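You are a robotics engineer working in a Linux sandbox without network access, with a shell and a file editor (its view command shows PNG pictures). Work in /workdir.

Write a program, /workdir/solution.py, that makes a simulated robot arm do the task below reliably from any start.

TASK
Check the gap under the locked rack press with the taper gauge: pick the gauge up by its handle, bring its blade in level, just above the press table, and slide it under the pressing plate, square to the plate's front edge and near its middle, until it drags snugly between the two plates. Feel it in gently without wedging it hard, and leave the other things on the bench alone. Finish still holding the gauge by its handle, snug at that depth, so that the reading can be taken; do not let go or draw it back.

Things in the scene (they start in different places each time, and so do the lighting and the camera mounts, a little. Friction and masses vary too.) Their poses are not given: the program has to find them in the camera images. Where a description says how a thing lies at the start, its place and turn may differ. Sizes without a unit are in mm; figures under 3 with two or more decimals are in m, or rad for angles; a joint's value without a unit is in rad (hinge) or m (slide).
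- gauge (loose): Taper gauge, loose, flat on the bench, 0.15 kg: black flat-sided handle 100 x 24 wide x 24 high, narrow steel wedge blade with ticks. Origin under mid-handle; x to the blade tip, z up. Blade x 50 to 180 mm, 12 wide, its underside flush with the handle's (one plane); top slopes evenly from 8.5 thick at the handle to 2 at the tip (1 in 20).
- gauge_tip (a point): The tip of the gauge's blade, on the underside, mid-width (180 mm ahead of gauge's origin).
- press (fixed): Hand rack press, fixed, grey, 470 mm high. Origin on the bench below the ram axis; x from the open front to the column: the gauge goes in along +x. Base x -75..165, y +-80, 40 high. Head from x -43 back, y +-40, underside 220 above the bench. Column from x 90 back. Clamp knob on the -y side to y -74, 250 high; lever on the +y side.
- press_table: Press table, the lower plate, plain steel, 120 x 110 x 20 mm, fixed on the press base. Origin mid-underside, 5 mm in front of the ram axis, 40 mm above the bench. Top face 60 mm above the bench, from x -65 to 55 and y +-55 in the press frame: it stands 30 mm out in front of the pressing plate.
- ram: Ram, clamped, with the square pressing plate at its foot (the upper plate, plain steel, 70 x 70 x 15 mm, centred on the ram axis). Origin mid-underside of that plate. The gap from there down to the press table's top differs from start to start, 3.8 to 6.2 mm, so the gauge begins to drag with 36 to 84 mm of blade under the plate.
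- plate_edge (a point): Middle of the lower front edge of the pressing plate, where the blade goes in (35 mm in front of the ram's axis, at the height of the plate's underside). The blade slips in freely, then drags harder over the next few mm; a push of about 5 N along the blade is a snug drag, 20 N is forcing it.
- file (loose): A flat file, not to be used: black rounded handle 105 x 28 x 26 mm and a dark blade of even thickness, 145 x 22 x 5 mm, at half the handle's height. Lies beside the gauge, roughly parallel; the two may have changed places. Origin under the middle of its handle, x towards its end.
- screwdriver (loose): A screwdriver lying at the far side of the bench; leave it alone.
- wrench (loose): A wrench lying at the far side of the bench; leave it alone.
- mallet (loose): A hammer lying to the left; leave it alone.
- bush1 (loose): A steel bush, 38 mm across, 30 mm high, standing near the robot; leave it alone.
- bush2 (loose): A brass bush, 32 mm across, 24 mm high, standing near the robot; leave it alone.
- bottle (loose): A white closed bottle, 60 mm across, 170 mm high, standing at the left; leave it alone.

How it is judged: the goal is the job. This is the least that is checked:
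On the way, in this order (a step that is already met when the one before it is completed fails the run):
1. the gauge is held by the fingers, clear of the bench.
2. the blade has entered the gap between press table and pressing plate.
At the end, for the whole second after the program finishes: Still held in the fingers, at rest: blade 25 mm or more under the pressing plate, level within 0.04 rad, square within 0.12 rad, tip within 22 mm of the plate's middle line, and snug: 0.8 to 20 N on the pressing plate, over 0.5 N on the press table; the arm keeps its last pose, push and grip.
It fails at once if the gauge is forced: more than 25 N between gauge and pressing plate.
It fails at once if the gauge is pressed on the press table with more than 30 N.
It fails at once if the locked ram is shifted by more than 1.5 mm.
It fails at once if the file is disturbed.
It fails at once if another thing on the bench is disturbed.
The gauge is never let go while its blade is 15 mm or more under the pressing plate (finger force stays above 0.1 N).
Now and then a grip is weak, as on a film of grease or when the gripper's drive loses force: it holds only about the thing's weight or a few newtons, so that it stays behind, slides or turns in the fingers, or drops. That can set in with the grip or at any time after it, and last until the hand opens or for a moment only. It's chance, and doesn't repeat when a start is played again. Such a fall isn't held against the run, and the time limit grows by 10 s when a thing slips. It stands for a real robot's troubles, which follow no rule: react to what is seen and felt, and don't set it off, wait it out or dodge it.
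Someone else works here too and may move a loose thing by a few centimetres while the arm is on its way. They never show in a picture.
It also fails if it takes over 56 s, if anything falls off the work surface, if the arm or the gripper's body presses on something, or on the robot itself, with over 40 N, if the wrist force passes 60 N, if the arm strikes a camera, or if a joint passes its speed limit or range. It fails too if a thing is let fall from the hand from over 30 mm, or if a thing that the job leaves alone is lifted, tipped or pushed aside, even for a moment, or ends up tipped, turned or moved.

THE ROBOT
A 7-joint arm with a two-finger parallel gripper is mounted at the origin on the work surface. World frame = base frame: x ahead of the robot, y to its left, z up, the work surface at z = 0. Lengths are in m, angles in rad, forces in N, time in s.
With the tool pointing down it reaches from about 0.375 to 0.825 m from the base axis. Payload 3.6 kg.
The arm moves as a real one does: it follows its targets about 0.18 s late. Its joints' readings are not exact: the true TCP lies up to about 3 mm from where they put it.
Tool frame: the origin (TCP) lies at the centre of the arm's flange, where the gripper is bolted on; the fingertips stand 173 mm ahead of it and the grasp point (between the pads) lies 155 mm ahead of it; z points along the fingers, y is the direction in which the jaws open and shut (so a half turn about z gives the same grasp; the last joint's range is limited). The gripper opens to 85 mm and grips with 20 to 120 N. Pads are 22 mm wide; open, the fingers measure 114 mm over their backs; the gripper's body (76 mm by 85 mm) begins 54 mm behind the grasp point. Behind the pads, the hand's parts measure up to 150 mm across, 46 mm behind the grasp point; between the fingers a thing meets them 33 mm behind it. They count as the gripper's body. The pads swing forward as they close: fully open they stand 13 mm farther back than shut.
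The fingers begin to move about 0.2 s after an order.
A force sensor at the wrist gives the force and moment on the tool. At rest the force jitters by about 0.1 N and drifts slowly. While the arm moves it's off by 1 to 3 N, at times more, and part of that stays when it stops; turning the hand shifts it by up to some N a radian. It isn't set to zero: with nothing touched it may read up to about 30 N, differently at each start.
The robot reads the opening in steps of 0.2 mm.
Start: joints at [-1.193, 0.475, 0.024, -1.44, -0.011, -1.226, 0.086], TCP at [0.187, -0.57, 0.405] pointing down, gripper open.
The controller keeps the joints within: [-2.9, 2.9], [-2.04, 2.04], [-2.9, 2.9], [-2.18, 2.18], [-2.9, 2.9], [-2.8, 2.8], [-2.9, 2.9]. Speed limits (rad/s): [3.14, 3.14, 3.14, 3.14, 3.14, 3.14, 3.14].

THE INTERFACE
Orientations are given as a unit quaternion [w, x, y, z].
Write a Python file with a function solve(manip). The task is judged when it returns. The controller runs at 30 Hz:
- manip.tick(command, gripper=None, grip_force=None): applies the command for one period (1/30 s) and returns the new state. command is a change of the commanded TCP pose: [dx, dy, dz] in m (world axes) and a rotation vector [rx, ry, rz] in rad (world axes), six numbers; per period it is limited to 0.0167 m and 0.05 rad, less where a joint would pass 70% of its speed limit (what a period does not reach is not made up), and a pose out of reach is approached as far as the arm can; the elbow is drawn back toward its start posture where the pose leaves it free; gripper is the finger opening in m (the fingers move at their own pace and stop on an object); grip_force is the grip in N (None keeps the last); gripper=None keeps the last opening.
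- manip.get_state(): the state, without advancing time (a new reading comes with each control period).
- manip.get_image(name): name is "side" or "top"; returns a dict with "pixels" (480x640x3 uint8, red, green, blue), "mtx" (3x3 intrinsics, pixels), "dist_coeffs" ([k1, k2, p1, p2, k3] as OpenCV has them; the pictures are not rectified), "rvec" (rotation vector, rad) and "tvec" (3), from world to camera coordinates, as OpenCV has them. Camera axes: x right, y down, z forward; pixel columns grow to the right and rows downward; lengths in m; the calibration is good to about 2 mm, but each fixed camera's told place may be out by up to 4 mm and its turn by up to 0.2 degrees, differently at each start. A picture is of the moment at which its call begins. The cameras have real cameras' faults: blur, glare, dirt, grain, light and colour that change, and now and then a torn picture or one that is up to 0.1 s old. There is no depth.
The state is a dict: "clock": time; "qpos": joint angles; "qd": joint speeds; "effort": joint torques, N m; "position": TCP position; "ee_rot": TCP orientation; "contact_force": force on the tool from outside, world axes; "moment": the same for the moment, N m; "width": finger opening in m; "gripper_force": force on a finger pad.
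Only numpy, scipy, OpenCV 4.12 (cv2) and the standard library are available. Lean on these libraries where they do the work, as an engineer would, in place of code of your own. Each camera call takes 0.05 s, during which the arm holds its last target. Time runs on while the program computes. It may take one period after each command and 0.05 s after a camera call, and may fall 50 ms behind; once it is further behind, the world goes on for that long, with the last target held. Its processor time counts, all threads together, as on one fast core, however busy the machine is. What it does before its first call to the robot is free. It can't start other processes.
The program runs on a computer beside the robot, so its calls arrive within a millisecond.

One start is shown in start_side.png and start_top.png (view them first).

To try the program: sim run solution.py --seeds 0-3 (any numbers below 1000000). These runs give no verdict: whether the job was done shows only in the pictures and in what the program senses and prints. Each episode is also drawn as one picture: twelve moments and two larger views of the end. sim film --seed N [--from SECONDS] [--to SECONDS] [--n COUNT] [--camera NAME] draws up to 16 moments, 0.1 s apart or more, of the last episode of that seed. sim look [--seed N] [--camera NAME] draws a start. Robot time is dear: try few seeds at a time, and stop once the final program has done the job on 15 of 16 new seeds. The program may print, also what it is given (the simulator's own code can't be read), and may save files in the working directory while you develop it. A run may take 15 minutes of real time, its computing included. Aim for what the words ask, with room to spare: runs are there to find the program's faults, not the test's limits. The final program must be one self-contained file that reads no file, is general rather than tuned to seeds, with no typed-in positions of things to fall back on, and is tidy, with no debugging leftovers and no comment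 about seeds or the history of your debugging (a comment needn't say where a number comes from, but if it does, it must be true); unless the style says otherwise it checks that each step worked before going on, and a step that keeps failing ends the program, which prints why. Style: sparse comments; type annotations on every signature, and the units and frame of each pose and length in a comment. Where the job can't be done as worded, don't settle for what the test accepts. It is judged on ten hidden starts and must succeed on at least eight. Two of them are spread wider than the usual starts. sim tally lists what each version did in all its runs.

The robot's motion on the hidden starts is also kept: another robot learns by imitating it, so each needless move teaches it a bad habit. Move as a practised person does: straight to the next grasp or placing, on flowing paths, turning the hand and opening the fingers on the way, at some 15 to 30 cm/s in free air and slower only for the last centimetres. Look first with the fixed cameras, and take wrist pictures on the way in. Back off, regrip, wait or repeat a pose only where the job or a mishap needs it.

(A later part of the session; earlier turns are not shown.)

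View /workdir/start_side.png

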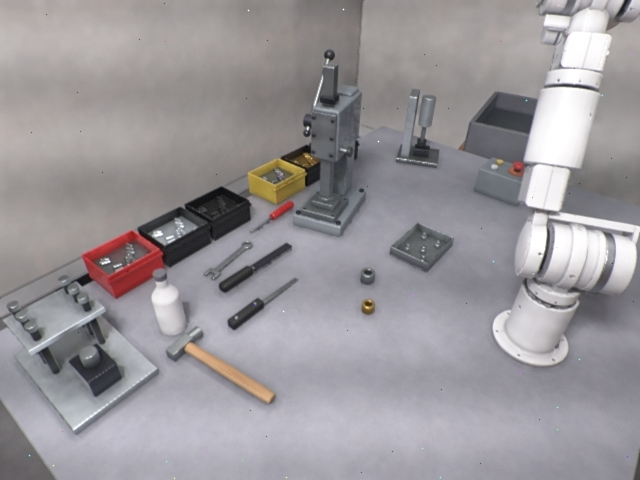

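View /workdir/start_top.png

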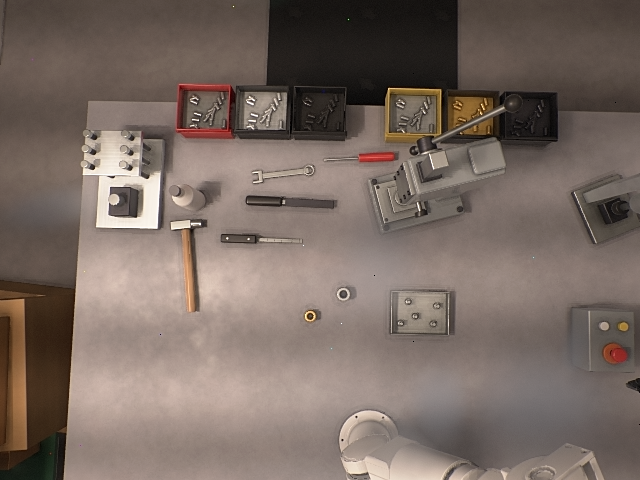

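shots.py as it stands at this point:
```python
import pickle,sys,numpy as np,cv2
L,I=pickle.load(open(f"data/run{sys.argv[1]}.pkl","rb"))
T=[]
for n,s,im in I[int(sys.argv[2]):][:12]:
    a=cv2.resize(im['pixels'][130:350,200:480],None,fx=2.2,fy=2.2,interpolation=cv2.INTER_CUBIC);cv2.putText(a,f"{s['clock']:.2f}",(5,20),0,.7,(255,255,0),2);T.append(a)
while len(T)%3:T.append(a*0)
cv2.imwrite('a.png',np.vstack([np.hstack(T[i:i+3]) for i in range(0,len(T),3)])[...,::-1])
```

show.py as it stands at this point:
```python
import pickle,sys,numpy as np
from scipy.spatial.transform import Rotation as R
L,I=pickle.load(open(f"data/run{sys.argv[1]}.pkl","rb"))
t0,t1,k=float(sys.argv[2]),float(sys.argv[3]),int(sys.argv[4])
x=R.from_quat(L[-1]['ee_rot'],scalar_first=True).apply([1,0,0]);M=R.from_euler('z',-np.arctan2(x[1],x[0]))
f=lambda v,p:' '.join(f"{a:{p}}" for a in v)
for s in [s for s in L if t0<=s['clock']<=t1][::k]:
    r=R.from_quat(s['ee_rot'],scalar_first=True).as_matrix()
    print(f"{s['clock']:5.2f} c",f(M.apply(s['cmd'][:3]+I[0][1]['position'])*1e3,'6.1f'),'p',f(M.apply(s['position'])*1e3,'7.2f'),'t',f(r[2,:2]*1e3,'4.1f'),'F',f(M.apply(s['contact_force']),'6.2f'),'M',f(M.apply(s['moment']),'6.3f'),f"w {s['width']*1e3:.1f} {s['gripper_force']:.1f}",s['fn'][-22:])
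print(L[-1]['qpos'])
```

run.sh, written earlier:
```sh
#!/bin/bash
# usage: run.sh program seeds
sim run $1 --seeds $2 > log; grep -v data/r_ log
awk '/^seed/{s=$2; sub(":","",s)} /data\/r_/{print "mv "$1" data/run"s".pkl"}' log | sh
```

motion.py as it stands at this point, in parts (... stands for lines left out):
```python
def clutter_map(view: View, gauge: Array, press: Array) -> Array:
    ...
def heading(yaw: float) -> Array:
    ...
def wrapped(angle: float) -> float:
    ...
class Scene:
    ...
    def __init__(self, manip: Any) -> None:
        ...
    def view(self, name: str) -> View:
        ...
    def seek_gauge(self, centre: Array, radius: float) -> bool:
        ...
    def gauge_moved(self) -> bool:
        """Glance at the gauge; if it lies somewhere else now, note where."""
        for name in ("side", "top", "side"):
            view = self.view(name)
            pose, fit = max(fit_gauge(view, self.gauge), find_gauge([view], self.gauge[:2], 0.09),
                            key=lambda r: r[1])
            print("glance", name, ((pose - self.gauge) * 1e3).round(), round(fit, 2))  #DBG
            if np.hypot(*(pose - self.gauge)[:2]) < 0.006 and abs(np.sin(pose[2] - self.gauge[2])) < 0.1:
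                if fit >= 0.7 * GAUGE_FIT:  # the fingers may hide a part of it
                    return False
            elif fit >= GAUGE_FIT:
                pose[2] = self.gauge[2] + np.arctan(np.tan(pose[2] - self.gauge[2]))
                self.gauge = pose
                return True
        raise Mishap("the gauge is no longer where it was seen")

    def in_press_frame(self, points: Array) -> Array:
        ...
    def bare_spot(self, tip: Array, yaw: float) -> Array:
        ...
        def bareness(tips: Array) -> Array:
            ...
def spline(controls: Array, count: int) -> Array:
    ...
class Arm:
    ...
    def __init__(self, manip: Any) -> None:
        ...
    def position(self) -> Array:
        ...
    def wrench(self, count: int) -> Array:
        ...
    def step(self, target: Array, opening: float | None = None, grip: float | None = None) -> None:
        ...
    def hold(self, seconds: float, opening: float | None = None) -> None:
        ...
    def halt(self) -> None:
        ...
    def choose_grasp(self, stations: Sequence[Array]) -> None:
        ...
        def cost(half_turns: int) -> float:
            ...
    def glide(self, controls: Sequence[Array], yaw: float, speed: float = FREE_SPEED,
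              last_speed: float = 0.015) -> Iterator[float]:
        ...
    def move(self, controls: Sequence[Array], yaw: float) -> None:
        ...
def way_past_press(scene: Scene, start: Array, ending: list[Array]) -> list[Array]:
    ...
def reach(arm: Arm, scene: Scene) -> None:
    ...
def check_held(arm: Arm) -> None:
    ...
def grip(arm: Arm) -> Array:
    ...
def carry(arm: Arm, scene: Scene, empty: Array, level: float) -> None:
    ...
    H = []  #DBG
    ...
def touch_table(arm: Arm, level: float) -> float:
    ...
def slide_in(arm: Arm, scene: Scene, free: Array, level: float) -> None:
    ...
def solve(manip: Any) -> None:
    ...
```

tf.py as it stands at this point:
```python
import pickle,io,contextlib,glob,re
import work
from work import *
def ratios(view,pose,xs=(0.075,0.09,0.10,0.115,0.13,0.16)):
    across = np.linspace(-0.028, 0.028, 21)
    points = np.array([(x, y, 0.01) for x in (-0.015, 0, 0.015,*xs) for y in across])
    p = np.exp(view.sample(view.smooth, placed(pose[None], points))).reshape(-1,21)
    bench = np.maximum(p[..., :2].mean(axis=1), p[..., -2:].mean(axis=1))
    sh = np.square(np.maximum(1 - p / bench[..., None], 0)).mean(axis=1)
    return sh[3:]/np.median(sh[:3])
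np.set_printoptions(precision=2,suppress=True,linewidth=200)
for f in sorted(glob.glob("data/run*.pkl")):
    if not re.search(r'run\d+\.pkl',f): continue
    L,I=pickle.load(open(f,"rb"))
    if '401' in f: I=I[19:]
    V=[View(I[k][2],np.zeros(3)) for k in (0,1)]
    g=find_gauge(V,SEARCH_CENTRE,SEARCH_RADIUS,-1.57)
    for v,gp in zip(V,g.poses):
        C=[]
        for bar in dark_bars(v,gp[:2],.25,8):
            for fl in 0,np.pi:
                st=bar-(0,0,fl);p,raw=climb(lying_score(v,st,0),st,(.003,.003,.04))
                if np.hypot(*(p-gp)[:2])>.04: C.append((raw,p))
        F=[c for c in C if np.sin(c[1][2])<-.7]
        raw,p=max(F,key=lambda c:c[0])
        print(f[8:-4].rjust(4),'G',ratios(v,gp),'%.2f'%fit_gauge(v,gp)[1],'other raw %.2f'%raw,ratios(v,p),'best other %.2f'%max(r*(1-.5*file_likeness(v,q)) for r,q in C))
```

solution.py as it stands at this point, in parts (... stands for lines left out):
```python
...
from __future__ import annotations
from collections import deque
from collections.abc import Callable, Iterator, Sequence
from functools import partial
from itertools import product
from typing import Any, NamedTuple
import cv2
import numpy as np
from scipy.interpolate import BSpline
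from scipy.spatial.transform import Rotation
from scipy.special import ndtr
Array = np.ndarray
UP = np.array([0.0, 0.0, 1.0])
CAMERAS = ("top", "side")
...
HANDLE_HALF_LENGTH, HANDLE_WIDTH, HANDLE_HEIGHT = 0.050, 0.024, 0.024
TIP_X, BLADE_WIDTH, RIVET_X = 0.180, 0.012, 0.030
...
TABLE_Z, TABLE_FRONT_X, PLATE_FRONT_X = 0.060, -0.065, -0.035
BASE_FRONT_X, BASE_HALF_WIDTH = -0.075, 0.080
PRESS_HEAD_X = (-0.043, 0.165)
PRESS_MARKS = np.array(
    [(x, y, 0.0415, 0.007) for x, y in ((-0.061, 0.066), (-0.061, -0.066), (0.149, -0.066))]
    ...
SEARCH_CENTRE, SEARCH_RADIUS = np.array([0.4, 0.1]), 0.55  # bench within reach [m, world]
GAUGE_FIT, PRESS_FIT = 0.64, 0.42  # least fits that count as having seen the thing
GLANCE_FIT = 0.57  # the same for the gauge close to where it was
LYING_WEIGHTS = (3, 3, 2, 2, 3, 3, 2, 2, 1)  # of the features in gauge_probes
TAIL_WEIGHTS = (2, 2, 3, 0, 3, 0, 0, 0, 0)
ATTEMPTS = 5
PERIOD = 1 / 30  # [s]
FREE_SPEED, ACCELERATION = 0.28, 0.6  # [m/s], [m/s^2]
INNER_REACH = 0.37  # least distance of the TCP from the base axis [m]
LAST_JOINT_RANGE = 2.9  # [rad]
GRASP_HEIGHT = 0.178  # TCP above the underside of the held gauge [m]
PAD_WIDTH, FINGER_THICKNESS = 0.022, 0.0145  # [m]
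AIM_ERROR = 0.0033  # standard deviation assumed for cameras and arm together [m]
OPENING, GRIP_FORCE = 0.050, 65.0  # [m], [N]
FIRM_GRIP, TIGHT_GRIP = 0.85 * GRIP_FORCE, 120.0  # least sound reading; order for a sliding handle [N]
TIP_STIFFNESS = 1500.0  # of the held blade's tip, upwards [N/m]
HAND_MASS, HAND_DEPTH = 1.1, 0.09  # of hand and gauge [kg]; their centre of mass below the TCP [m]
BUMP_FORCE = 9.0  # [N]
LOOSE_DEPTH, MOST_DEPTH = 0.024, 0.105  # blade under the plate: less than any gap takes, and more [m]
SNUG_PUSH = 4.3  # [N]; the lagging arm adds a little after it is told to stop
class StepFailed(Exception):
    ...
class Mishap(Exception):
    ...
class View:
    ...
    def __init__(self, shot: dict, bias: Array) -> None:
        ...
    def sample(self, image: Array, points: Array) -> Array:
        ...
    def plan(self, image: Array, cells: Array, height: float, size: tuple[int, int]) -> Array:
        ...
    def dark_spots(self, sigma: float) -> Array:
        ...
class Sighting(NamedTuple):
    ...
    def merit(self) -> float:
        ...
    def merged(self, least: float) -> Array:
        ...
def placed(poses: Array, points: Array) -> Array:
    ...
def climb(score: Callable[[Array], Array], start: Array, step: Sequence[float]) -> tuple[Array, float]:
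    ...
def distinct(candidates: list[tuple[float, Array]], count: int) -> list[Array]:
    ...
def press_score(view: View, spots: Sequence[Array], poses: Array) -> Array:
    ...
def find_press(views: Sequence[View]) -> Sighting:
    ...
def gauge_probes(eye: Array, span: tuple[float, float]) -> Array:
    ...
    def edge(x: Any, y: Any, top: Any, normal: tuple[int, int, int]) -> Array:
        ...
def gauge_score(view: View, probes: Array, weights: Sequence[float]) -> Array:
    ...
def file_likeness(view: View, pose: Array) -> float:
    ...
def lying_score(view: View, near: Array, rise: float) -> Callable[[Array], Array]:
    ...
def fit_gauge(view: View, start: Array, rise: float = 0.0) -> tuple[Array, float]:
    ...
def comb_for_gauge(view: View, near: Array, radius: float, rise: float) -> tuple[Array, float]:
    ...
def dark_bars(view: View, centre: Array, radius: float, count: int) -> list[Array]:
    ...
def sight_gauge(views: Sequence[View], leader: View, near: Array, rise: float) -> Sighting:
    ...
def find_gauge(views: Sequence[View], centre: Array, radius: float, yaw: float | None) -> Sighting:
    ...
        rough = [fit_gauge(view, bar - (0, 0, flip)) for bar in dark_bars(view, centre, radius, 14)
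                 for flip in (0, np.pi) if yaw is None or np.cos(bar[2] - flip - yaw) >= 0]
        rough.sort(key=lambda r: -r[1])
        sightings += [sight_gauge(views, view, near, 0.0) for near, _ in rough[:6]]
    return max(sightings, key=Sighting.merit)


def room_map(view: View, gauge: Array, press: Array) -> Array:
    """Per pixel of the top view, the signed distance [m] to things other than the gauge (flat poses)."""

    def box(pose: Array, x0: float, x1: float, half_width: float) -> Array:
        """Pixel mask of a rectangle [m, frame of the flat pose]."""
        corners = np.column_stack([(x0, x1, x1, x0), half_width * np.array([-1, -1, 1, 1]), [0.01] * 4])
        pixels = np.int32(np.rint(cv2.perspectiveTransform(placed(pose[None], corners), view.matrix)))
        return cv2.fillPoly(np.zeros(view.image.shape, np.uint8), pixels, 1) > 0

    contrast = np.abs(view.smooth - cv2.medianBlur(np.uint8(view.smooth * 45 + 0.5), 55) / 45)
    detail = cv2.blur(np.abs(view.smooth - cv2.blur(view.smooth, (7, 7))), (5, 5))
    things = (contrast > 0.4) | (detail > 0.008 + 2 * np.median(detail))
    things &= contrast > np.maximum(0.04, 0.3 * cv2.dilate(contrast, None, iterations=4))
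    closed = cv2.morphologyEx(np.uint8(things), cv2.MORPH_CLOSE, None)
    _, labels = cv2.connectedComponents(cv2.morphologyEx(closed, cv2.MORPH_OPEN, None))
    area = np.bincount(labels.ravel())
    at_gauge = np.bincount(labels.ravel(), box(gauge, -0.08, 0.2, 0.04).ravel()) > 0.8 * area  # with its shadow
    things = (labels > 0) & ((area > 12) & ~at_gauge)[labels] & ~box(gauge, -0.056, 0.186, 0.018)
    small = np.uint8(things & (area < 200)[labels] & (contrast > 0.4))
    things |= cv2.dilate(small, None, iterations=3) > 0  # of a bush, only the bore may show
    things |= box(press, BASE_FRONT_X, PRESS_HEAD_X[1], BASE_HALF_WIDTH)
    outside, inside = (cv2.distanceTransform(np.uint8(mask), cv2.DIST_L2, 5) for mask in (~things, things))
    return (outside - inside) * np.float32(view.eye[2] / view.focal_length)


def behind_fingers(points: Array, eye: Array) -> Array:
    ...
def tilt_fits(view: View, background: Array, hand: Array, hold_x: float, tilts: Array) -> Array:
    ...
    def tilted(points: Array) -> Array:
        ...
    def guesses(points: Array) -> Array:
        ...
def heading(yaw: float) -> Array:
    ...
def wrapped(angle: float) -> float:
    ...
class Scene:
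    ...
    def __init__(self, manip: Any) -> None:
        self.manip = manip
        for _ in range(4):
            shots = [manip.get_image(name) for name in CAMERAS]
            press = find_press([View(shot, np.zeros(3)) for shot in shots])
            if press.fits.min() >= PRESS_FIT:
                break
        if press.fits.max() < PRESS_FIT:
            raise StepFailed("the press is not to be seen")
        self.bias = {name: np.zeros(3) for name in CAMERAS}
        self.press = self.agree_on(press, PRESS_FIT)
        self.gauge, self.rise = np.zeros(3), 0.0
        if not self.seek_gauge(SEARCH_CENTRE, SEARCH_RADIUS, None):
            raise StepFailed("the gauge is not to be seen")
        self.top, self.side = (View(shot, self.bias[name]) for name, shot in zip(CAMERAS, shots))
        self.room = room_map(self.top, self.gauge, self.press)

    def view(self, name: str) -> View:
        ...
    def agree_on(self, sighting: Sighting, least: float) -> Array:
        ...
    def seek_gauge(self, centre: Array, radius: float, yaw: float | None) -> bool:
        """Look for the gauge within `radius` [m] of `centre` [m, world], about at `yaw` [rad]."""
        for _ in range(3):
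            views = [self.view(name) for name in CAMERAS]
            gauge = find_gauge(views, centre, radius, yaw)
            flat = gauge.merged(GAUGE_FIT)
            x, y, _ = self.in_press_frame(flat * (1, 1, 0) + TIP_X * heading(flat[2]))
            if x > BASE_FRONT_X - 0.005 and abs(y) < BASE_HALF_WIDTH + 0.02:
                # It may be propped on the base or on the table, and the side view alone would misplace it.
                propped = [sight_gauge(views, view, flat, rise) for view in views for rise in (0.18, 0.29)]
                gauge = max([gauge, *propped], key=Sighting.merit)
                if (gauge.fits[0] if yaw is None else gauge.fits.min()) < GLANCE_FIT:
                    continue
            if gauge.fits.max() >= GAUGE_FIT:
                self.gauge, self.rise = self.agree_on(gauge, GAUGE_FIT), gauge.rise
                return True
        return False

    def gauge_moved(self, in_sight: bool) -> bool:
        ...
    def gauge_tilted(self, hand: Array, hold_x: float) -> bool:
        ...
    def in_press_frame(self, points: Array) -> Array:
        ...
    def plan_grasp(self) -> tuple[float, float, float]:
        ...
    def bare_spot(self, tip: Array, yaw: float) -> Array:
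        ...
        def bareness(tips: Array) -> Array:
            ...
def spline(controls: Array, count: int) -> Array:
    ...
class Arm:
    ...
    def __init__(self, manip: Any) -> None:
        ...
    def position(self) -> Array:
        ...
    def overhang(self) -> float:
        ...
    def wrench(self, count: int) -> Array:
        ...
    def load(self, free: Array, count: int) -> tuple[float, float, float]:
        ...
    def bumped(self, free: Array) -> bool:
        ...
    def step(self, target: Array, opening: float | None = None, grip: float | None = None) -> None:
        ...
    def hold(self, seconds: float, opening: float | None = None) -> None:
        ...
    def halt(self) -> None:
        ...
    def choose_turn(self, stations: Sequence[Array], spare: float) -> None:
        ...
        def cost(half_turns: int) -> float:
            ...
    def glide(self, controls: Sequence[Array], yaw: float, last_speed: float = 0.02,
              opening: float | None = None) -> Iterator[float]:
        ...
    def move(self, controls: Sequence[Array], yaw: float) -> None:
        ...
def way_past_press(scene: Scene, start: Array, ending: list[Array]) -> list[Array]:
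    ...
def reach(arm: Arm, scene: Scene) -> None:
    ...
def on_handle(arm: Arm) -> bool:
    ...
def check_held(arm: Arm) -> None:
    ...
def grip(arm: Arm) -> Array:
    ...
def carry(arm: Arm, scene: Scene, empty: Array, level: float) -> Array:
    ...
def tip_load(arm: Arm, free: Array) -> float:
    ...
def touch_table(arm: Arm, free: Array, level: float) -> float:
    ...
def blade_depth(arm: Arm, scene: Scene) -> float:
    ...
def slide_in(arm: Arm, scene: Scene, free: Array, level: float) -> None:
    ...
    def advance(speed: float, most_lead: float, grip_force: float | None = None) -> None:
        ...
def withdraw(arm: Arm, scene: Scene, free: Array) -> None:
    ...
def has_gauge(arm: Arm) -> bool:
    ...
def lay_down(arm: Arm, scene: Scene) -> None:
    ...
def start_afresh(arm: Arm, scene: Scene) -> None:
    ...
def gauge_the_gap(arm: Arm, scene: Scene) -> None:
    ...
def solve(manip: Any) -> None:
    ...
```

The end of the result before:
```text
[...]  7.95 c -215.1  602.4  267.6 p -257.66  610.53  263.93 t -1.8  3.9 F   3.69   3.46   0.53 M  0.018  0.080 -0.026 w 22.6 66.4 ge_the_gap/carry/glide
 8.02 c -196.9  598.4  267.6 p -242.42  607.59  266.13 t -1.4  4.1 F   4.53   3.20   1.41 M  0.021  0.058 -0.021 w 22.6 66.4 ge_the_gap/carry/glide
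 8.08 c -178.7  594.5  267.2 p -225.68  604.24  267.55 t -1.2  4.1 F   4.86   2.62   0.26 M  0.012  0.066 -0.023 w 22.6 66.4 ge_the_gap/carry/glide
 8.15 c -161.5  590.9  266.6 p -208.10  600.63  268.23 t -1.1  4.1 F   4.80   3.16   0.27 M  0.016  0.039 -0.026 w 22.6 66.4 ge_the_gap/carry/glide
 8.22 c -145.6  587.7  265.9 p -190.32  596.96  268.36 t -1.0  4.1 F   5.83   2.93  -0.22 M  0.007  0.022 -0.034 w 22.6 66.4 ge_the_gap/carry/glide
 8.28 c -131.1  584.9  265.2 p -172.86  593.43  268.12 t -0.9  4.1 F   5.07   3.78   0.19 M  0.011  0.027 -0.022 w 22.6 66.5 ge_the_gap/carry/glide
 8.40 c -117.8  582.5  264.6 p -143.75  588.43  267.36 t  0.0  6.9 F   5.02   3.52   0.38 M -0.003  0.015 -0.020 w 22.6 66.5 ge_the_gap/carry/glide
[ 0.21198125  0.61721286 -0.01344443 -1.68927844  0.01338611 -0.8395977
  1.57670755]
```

```bash
cd /workdir && grep -v '#DBG' work.py > solution.py && sim run solution.py --seeds 500-507 | grep -v drawn; sim tally | tail -1
```

```text
seed 500: ran (14.19 s, 0.26 s of it while the program computed)
  peaks (forces smoothed over 0.04 s; joint_speed as a share of its limit): {'wrist_N': 6.75, 'joint_speed': 0.28}; upsets: ['gauge was moved 22 mm at 3.6 s']
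  printed:
    Snug at about 59 mm, pushing 5.8 N.
seed 501: ran (27.03 s, 2.68 s of it while the program computed)
  peaks (forces smoothed over 0.04 s; joint_speed as a share of its limit): {'wrist_N': 2.44, 'joint_speed': 0.38}
  printed:
    Mishap at 4.0 s: the gauge is no longer where it was seen.
    Mishap at 10.5 s: the gauge is no longer where it was seen.
    Mishap at 15.8 s: the gauge is no longer where it was seen.
    Mishap at 20.6 s: the gauge is no longer where it was seen.
    Mishap at 25.3 s: the gauge is no longer where it was seen.
    Giving up: 5 attempts went wrong.
seed 502: ran (15.17 s, 0.29 s of it while the program computed)
  peaks (forces smoothed over 0.04 s; joint_speed as a share of its limit): {'wrist_N': 5.74, 'joint_speed': 0.23}; upsets: ['gauge was moved 20 mm at 3.8 s']
  printed:
    Snug at about 63 mm, pushing 4.9 N.
seed 503: ran (15.41 s, 0.28 s of it while the program computed)
  peaks (forces smoothed over 0.04 s; joint_speed as a share of its limit): {'wrist_N': 6.21, 'joint_speed': 0.28}
  printed:
    Snug at about 80 mm, pushing 5.5 N.
seed 504: ran (15.74 s, 0.28 s of it while the program computed)
  peaks (forces smoothed over 0.04 s; joint_speed as a share of its limit): {'wrist_N': 6.54, 'joint_speed': 0.27}
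  printed:
    Snug at about 78 mm, pushing 5.6 N.
seed 505: ran (20.78 s, 0.45 s of it while the program computed)
  peaks (forces smoothed over 0.04 s; joint_speed as a share of its limit): {'wrist_N': 8.55, 'joint_speed': 0.25}
  printed:
    Mishap at 6.2 s: the grip gave way.
    Snug at about 75 mm, pushing 5.0 N.
seed 506: ran (15.33 s, 0.27 s of it while the program computed)
  peaks (forces smoothed over 0.04 s; joint_speed as a share of its limit): {'wrist_N': 7.62, 'joint_speed': 0.3}; upsets: ['gauge was moved 34 mm at 3.9 s']
  printed:
    Snug at about 64 mm, pushing 5.7 N.
seed 507: ran (13.36 s, 0.26 s of it while the program computed)
  peaks (forces smoothed over 0.04 s; joint_speed as a share of its limit): {'wrist_N': 5.88, 'joint_speed': 0.25}
  printed:
    Snug at about 32 mm, pushing 5.7 N.
8 run
version 29, solution.py as it stands: 8 runs, on seeds 500-507; peak wrist force 9 N, highest fall 0 mm, largest shift of a thing to be left alone 0 mm
```

```bash
cd /workdir && cat work.py logtail.py > dev.py; echo "ATTEMPTS=2" >> dev.py; ./run.sh dev.py 501,507; python3 shots.py 501 2
```

View /workdir/a.png

```text
seed 501: ran (12.27 s, 0.88 s of it while the program computed)
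  peaks (forces smoothed over 0.04 s; joint_speed as a share of its limit): {'wrist_N': 2.34, 'joint_speed': 0.35}
  printed:
    press [0.62 0.47] [ 0.67  -0.054 -1.548]
    seek [ 0.594  0.229 -2.022] [0.94 0.38]
    grasp [ 0.  0. 50.] room 33
    room 0.216 0.415
    glance side [  1.   0. -12.] 0.39
    glance top [-6.  4. 60.] 0.35
    glance side [  1.   0. -20.] 0.4
    Mishap at 4.0 s: the gauge is no longer where it was seen.
    seek [ 0.478  0.218 -1.943] [0.43 0.4 ]
    seek [ 0.587  0.235 -2.003] [0.57 0.39]
    seek [ 0.589  0.234 -1.971] [0.52 0.39]
    seek [ 0.594  0.229 -2.023] [0.94 0.37]
    grasp [ 0.  0. 50.] room 33
    glance side [  1.  -1. -20.] 0.39
    glance top [  6.  -9. -68.] 0.28
    glance side [  1.  -1. -20.] 0.39
    Mishap at 10.6 s: the gauge is no longer where it was seen.
    Giving up: 2 attempts went wrong.
seed 507: ran (13.59 s, 0.28 s of it while the program computed)
  peaks (forces smoothed over 0.04 s; joint_speed as a share of its limit): {'wrist_N': 6.05, 'joint_speed': 0.25}
  printed:
    press [0.56 0.53] [ 0.618 -0.233 -1.59 ]
    seek [ 0.538  0.36  -1.343] [0.84 0.93]
    grasp [ 0.  0. 50.] room 49
    room 0.273 0.376
    glance side [0. 0. 0.] 0.93
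    glance side [ 0.  0. -8.] 0.91
    blade room 64
      t 6.41 due True hang 0.024 tilt -0.33
      t 7.49 due True hang 0.037 tilt -0.38
      t 7.97 due False hang -0.017 tilt -0.13
    touch 0.11
    Snug at about 32 mm, pushing 6.0 N.
    lift 0.23
seed 501 drawn, picture: /workdir/pics/film_92_501.png
seed 507 drawn, picture: /workdir/pics/film_92_507.png
2 run
```

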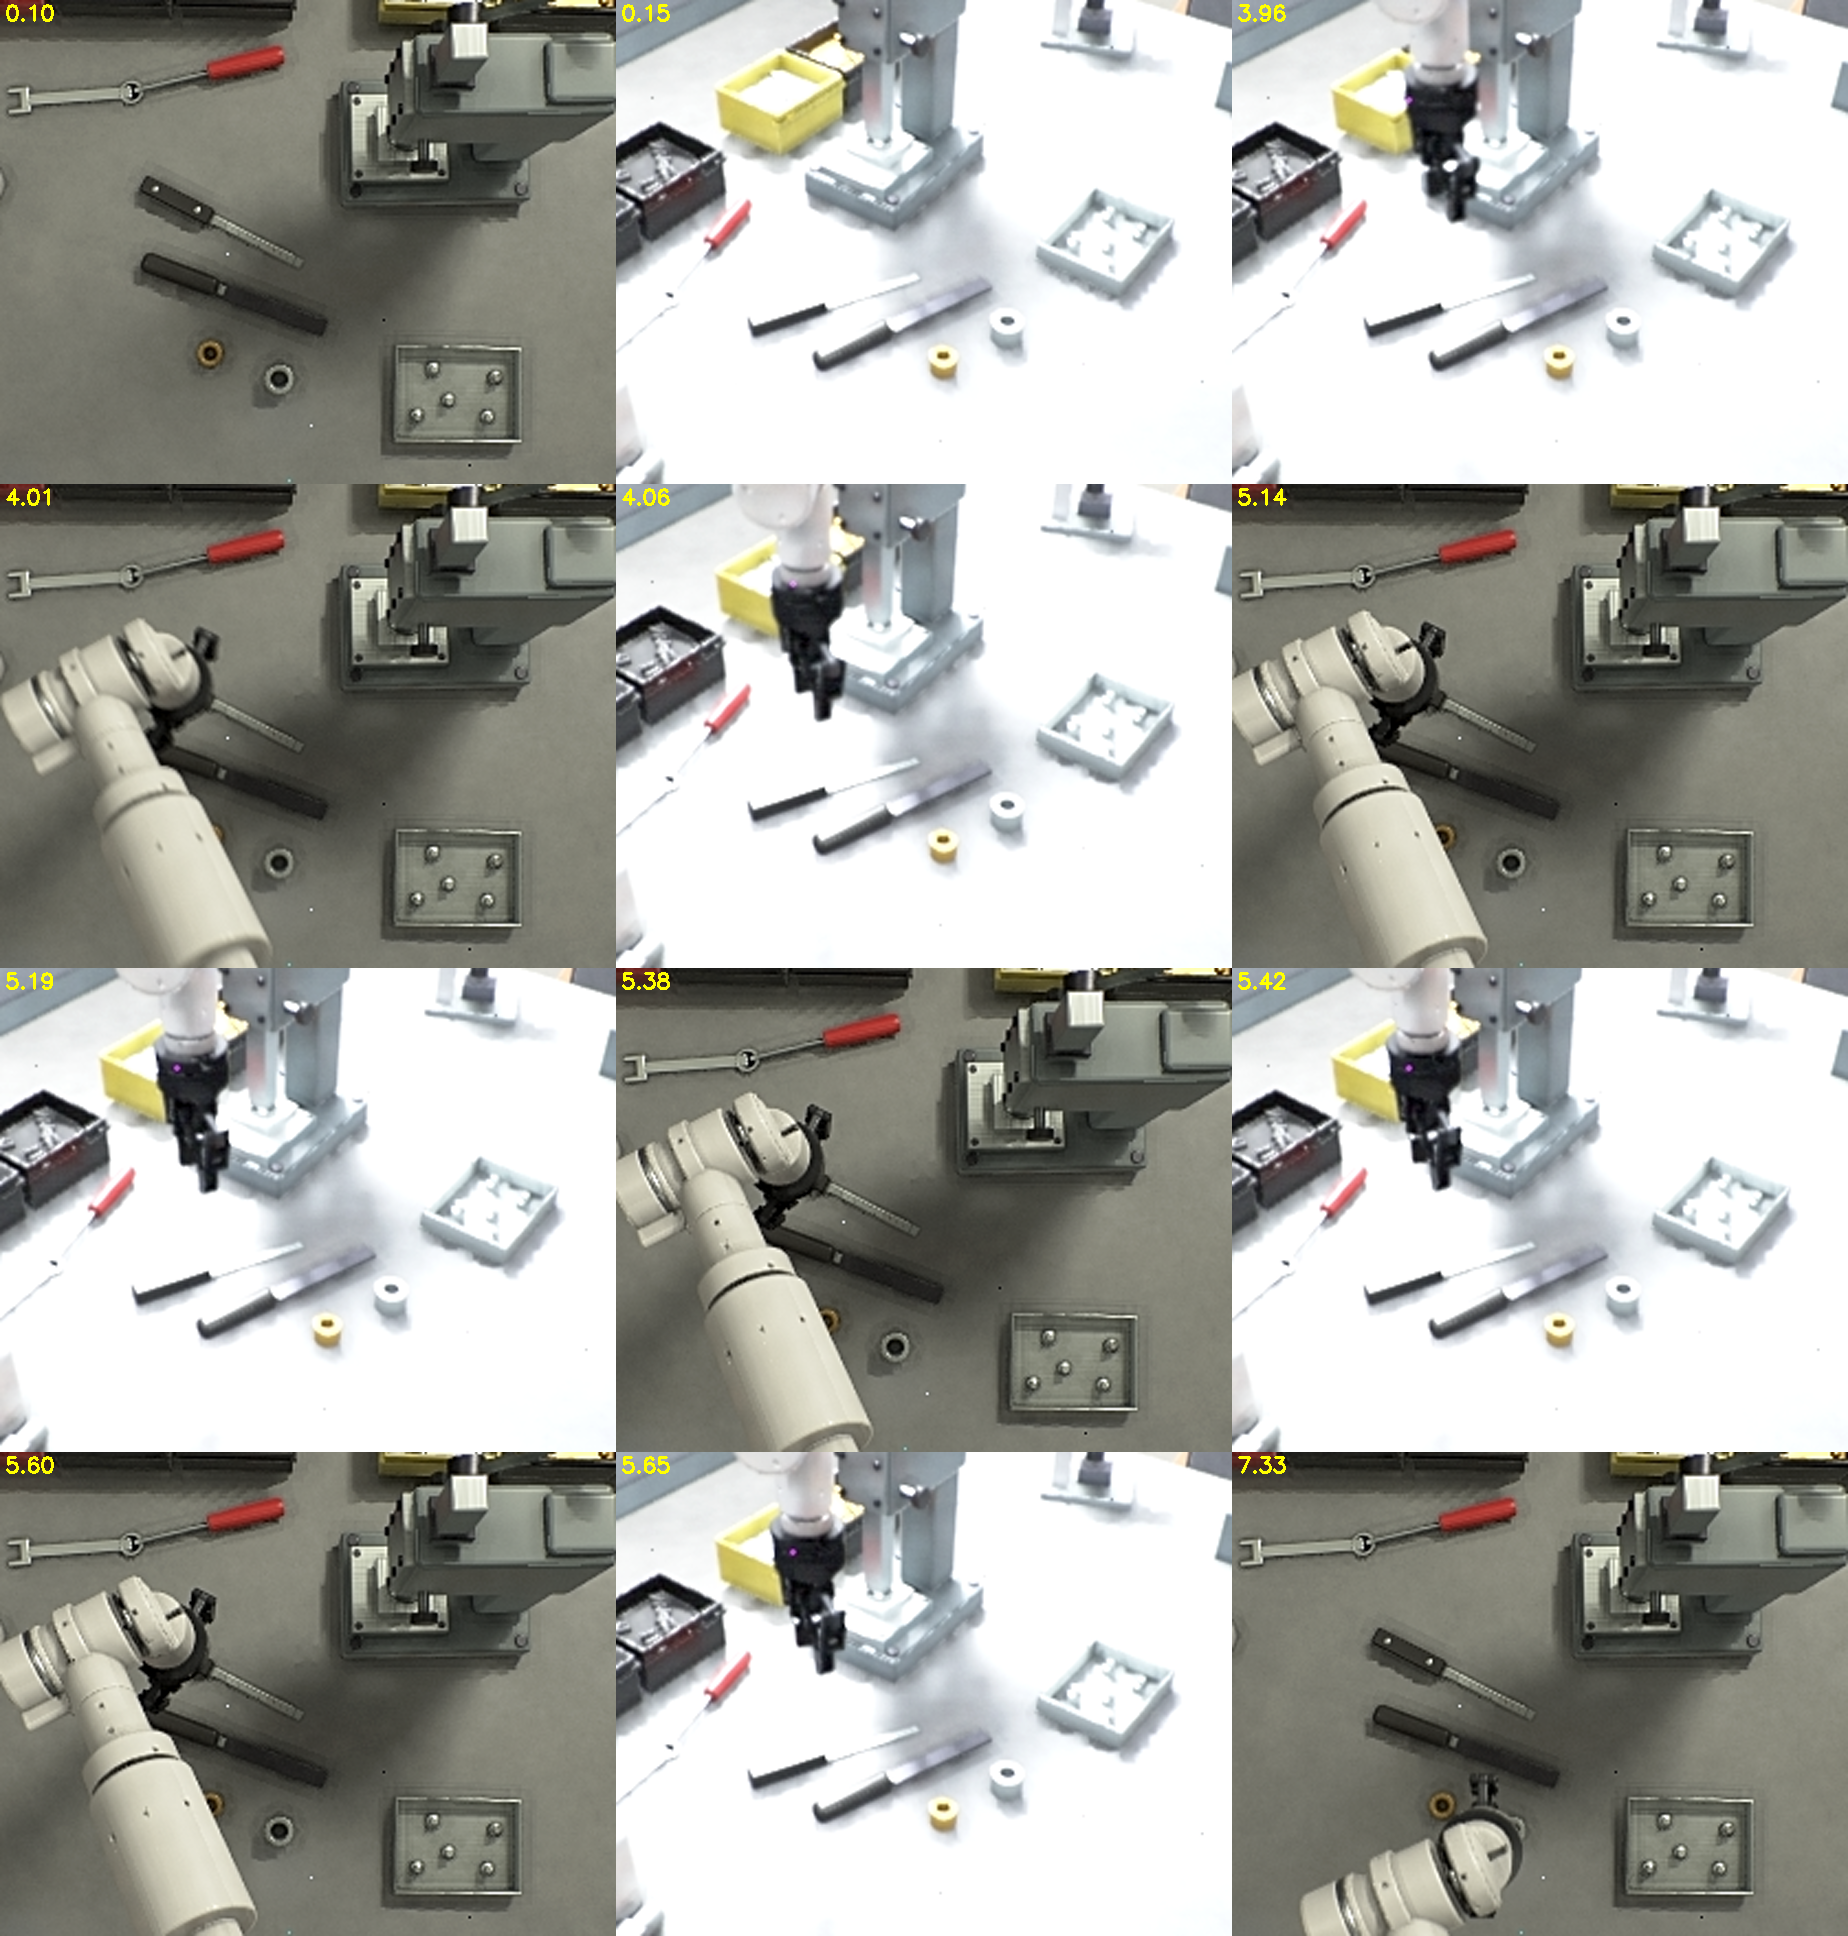

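```bash
cd /workdir && python3 - <<'E'
s=open('work.py').read()
def rep(a,b):
    global s
    assert s.count(a)==1,a
    s=s.replace(a,b)
rep("""def room_map(""","""def track_gauge(before: View, pose: Array, now: View) -> tuple[Array, float]:
    \"\"\"Flat pose in `now` of what lay at the flat pose `pose` in `before`, and the likeness (at most 1).\"\"\"
    axes = 0.002 * Rotation.from_euler("z", pose[2]).as_matrix()[:2, :2]  # [m per cell, world]
    margin = 25  # [cells]
    cells = np.column_stack([axes, pose[:2] - axes @ (35 + margin, 14 + margin)])
    old, new = (view.plan(view.smooth, cells, HANDLE_HEIGHT / 2, (90 + 2 * margin, 29 + 2 * margin))
                for view in (before, now))
    scores = cv2.matchTemplate(new, old[margin:-margin, margin:-margin], cv2.TM_CCOEFF_NORMED)
    _, likeness, _, where = cv2.minMaxLoc(scores)
    return pose + np.append(axes @ np.subtract(where, margin), 0), likeness


def room_map(""")
rep("""            print("glance", name""","""            if fit < GLANCE_FIT:  # washed out, perhaps: go by how it looked before
                tracked, likeness = track_gauge(*self.last_seen[name], view)
                print("track", ((tracked - self.gauge) * 1e3).round(), round(likeness, 2))  #DBG
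                if likeness > 0.9:
                    pose, fit = tracked, likeness
            print("glance", name""")
rep("""gauge.rise
                return True""","""gauge.rise
                self.last_seen = {name: (View(shot, self.bias[name]), self.gauge) for name, shot in shots.items()}
                return True""")
rep("""            views = [self.view(name) for name in CAMERAS]
""","""            shots = {name: self.manip.get_image(name) for name in CAMERAS}
            views = [View(shot, self.bias[name]) for name, shot in shots.items()]
""")
rep("""        self.gauge, self.rise = np.zeros(3), 0.0
""","""        self.gauge, self.rise = np.zeros(3), 0.0
        self.last_seen: dict[str, tuple[View, Array]] = {}  # by camera, with the gauge's flat pose then
""")
open('work.py','w').write(s)
E
cat > tk.py <<'E'
import pickle,io,contextlib,glob,re,time
from work import *
for f in sorted(glob.glob("data/run*.pkl")):
    if not re.search(r'run\d+\.pkl',f): continue
    L,I=pickle.load(open(f,"rb"))
    class M:
        def get_image(s,n): return I[n=='side'][2]
    with contextlib.redirect_stdout(io.StringIO()): sc=Scene(M())
    o=f[8:-4].rjust(4)
    for n,st,im in [i for i in I if 2<i[1]['clock']<5.5 and i[1]['width']>.035][:3]:
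        v=View(im,sc.bias[n]);t=time.time();p,l=track_gauge(*sc.last_seen[n],v);t=time.time()-t;q,fit=comb_for_gauge(v,sc.gauge,.07,0)
        o+=f" | {n} T{((p-sc.gauge)*1e3).round()[:2]} {l:.2f} M{((q-sc.gauge)*1e3).round()[:2]} {fit:.2f}"
    print(o)
print(t)
E
python3 tk.py; python3 show.py 507 9.6 12.8 3
```

View /workdir/pics/film_92_507.png

```text
   0 | side T[0. 0.] 1.00 M[1. 0.] 0.90 | side T[0. 0.] 1.00 M[1. 0.] 0.88 | side T[0. 0.] 0.55 M[-1. -1.] 0.36
   1 | side T[0. 0.] 1.00 M[0. 0.] 0.76 | side T[0. 0.] 0.84 M[ 1. -1.] 0.67
  10 | side T[0. 0.] 0.99 M[0. 0.] 0.92 | side T[-2.  2.] 0.77 M[0. 0.] 0.75
 104 | side T[0. 0.] 0.99 M[ 0. -1.] 0.76 | side T[0. 0.] 0.99 M[ 0. -1.] 0.79
  11 | side T[-1.  2.] 0.88 M[0. 0.] 0.81 | side T[-2.  4.] 0.71 M[-1.  0.] 0.79
  12 | side T[0. 0.] 0.97 M[0. 0.] 0.88 | side T[0. 0.] 0.86 M[ 0. -1.] 0.72
  13 | side T[-17. -26.] 0.99 M[-17. -27.] 0.80 | side T[-18. -24.] 0.60 M[-17. -27.] 0.40
  14 | side T[0. 0.] 1.00 M[0. 0.] 0.84 | side T[0. 0.] 1.00 M[-1.  1.] 0.84
  15 | side T[0. 0.] 1.00 M[ 0. -1.] 0.86 | side T[-2.  0.] 0.86 M[ 3. -2.] 0.84
  16 | side T[20. -3.] 0.99 M[20. -3.] 0.67 | side T[20. -3.] 0.98 M[20. -3.] 0.68
  17 | side T[0. 0.] 0.99 M[0. 1.] 0.93 | side T[0. 0.] 0.96 M[0. 0.] 0.81
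  18 | side T[32. 16.] 0.97 M[31. 16.] 0.79 | side T[29. 18.] 0.96 M[31. 17.] 0.77
  19 | side T[0. 0.] 1.00 M[1. 0.] 0.84 | side T[0. 0.] 1.00 M[1. 0.] 0.86
   2 | side T[ 17. -10.] 0.99 M[17. -8.] 0.86 | side T[ 17. -10.] 0.99 M[17. -9.] 0.83 | side T[ 17. -10.] 0.97 M[17. -9.] 0.84
  20 | side T[-22.  16.] 0.93 M[-21.  14.] 0.86 | side T[-22.  16.] 0.93 M[-21.  14.] 0.86
 200 | side T[0. 0.] 1.00 M[0. 0.] 0.87 | side T[-0. -2.] 0.96 M[-1.  0.] 0.87
  21 | side T[0. 0.] 0.99 M[-0. -1.] 0.92 | side T[-1.  2.] 0.93 M[1. 0.] 0.93
  22 | side T[0. 0.] 1.00 M[1. 0.] 0.92 | side T[0. 0.] 1.00 M[1. 0.] 0.92
   3 | side T[-12.  21.] 0.99 M[-12.  22.] 0.90 | side T[-12.  21.] 0.99 M[-12.  22.] 0.87 | side T[-15.  29.] 0.61 M[-24.  22.] 0.58
 302 | side T[-31. -15.] 0.88 M[-31. -15.] 0.83 | side T[-31. -15.] 0.88 M[-31. -15.] 0.83
   4 | side T[0. 0.] 0.97 M[-1. -1.] 0.92 | side T[-2. -2.] 0.79 M[ 0. -1.] 0.90
 401 | side T[ 11. -16.] 0.96 M[ 12. -16.] 0.86 | side T[ 11. -16.] 0.85 M[ 11. -16.] 0.44
   5 | side T[0. 0.] 1.00 M[0. 0.] 0.94 | side T[0. 0.] 0.99 M[0. 1.] 0.94
 501 | side T[0. 0.] 1.00 M[1. 0.] 0.39 | top T[-6.  5.] 0.39 M[67. -6.] 0.42 | side T[0. 0.] 1.00 M[2. 0.] 0.40
 507 | side T[0. 0.] 1.00 M[0. 0.] 0.93 | side T[-0.  2.] 0.87 M[0. 0.] 0.91
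   6 | side T[0. 0.] 0.98 M[0. 0.] 0.91 | side T[-1.  4.] 0.66 M[-1.  2.] 0.43
   7 | side T[0. 0.] 1.00 M[0. 0.] 0.88 | side T[-1.  2.] 0.72 M[ 1. -1.] 0.42
   8 | side T[11. 13.] 0.97 M[ 9. 13.] 0.83 | side T[11. 13.] 0.97 M[ 9. 14.] 0.84
   9 | side T[-18. -11.] 0.99 M[-18. -11.] 0.91 | side T[-18. -11.] 0.96 M[-18. -11.] 0.86
0.00047850608825683594
 9.62 c    4.4  621.7  237.8 p   -2.26  620.38  237.43 t -1.3  6.7 F  -0.67   4.09   1.10 M -0.120 -0.110 -0.091 w 22.6 66.2 e_gap/slide_in/advance
 9.72 c    5.7  621.7  237.8 p   -2.27  620.09  237.45 t -1.2  8.5 F  -0.62   4.35   1.26 M -0.119 -0.072 -0.099 w 22.6 66.1 e_gap/slide_in/advance
 9.82 c    1.1  621.7  237.9 p    0.38  620.20  237.46 t -1.5  7.4 F  -1.04   4.29   1.15 M -0.101 -0.027 -0.083 w 22.6 66.2 e_gap/slide_in/advance
 9.93 c    3.2  621.7  237.9 p    3.06  620.44  237.50 t -1.2  5.5 F  -0.94   4.43   1.32 M -0.095 -0.002 -0.074 w 22.6 66.2 e_gap/slide_in/advance
10.03 c    5.4  621.7  237.9 p    4.12  620.54  237.51 t -1.5  4.4 F  -1.40   4.10   1.46 M -0.096 -0.004 -0.068 w 22.6 66.2 e_gap/slide_in/advance
10.12 c    7.6  621.7  238.0 p    4.15  620.51  237.52 t -1.3  4.4 F  -0.74   4.31   1.28 M -0.111 -0.096 -0.084 w 22.6 66.2 e_gap/slide_in/advance
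10.22 c    9.8  621.7  238.0 p    4.42  620.34  237.52 t -1.7  5.3 F  -1.96   4.50   1.29 M -0.101  0.075 -0.071 w 22.6 66.2 e_gap/slide_in/advance
10.32 c   11.6  621.7  238.0 p    7.06  620.30  237.61 t -1.4  5.7 F  -0.49   4.65   1.13 M -0.117  0.017 -0.083 w 22.6 66.2 e_gap/slide_in/advance
10.43 c   13.8  621.7  238.0 p    9.62  620.48  237.88 t -1.4  5.3 F  -0.27   4.46   1.27 M -0.100  0.042 -0.072 w 22.6 66.1 e_gap/slide_in/advance
10.53 c   16.0  621.7  238.0 p   12.03  620.57  238.06 t -1.4  5.1 F  -0.46   4.56  -0.12 M -0.098  0.041 -0.085 w 22.6 66.1 e_gap/slide_in/advance
10.62 c   18.2  621.7  238.0 p   14.43  620.63  238.22 t -1.4  4.9 F  -0.75   4.18   0.04 M -0.107  0.051 -0.070 w 22.6 66.1 e_gap/slide_in/advance
10.72 c   20.7  621.7  238.0 p   16.70  620.68  238.36 t -1.4  4.7 F  -0.62   4.18  -0.05 M -0.097  0.051 -0.073 w 22.6 66.1 e_gap/slide_in/advance
10.82 c   23.9  621.7  238.0 p   19.02  620.73  238.50 t -1.5  4.4 F   0.11   4.36  -0.27 M -0.102  0.072 -0.086 w 22.6 66.1 e_gap/slide_in/advance
10.93 c   27.7  621.7  238.0 p   21.78  620.77  238.65 t -1.5  4.2 F  -0.83   4.33  -0.32 M -0.105  0.063 -0.080 w 22.6 66.1 e_gap/slide_in/advance
11.03 c   31.7  621.8  238.0 p   25.15  620.79  238.83 t -1.5  3.9 F  -0.73   4.24  -0.14 M -0.103  0.059 -0.070 w 22.6 66.1 e_gap/slide_in/advance
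11.12 c   35.6  621.8  237.9 p   28.93  620.80  239.02 t -1.5  3.5 F  -0.19   3.95  -0.28 M -0.085  0.117 -0.068 w 22.6 66.0 e_gap/slide_in/advance
11.22 c   39.4  621.8  237.9 p   32.71  620.81  238.96 t -1.6  3.6 F  -0.57   4.05  -0.80 M -0.092  0.177 -0.086 w 22.6 65.9 e_gap/slide_in/advance
11.32 c   42.3  621.8  237.9 p   36.57  620.80  238.70 t -1.5  4.0 F  -0.60   4.31  -0.34 M -0.101  0.154 -0.079 w 22.6 65.9 e_gap/slide_in/advance
11.43 c   44.3  621.8  237.9 p   40.00  620.80  238.51 t -1.4  4.3 F  -0.37   4.33  -0.44 M -0.098  0.152 -0.081 w 22.6 65.9 e_gap/slide_in/advance
11.53 c   46.1  621.8  237.9 p   42.28  620.82  238.35 t -2.0  4.4 F  -2.47   3.81  -0.21 M -0.101  0.406 -0.080 w 22.6 65.9 e_gap/slide_in/advance
11.62 c   44.9  621.8  237.8 p   43.59  620.87  238.26 t -2.6  4.4 F  -4.50   3.88   0.07 M -0.092  0.738 -0.066 w 22.6 66.0 e_gap/slide_in/advance
11.72 c   45.3  621.8  237.8 p   43.74  620.90  238.22 t -2.6  4.5 F  -4.57   3.91   0.18 M -0.092  0.759 -0.081 w 22.6 66.0 e_gap/slide_in/advance
11.82 c   45.7  621.8  237.8 p   43.84  620.93  238.19 t -2.7  4.5 F  -4.82   3.99   0.02 M -0.088  0.809 -0.081 w 22.6 66.0 e_gap/slide_in/advance
11.93 c   44.7  621.8  237.8 p   44.13  620.96  238.17 t -2.7  4.4 F  -5.50   4.08   0.46 M -0.103  0.903 -0.081 w 22.6 66.0 _the_gap/slide_in/hold
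12.03 c   44.7  621.8  237.8 p   44.22  620.94  238.18 t -2.6  4.5 F  -5.84   4.23   0.29 M -0.103  1.001 -0.082 w 22.6 66.0 _the_gap/slide_in/hold
12.12 c   44.7  621.8  237.8 p   44.27  620.93  238.18 t -2.5  4.5 F  -6.11   4.11   0.19 M -0.106  0.996 -0.078 w 22.6 66.0 _the_gap/slide_in/hold
12.22 c   44.7  621.8  237.8 p   44.29  620.91  238.19 t -2.6  4.4 F  -6.54   4.10   0.40 M -0.096  1.035 -0.077 w 22.6 66.0 _the_gap/slide_in/hold
[-0.0271446   0.68308024  0.02060543 -1.55384319 -0.01303499 -0.90925905
  1.58368055]
```

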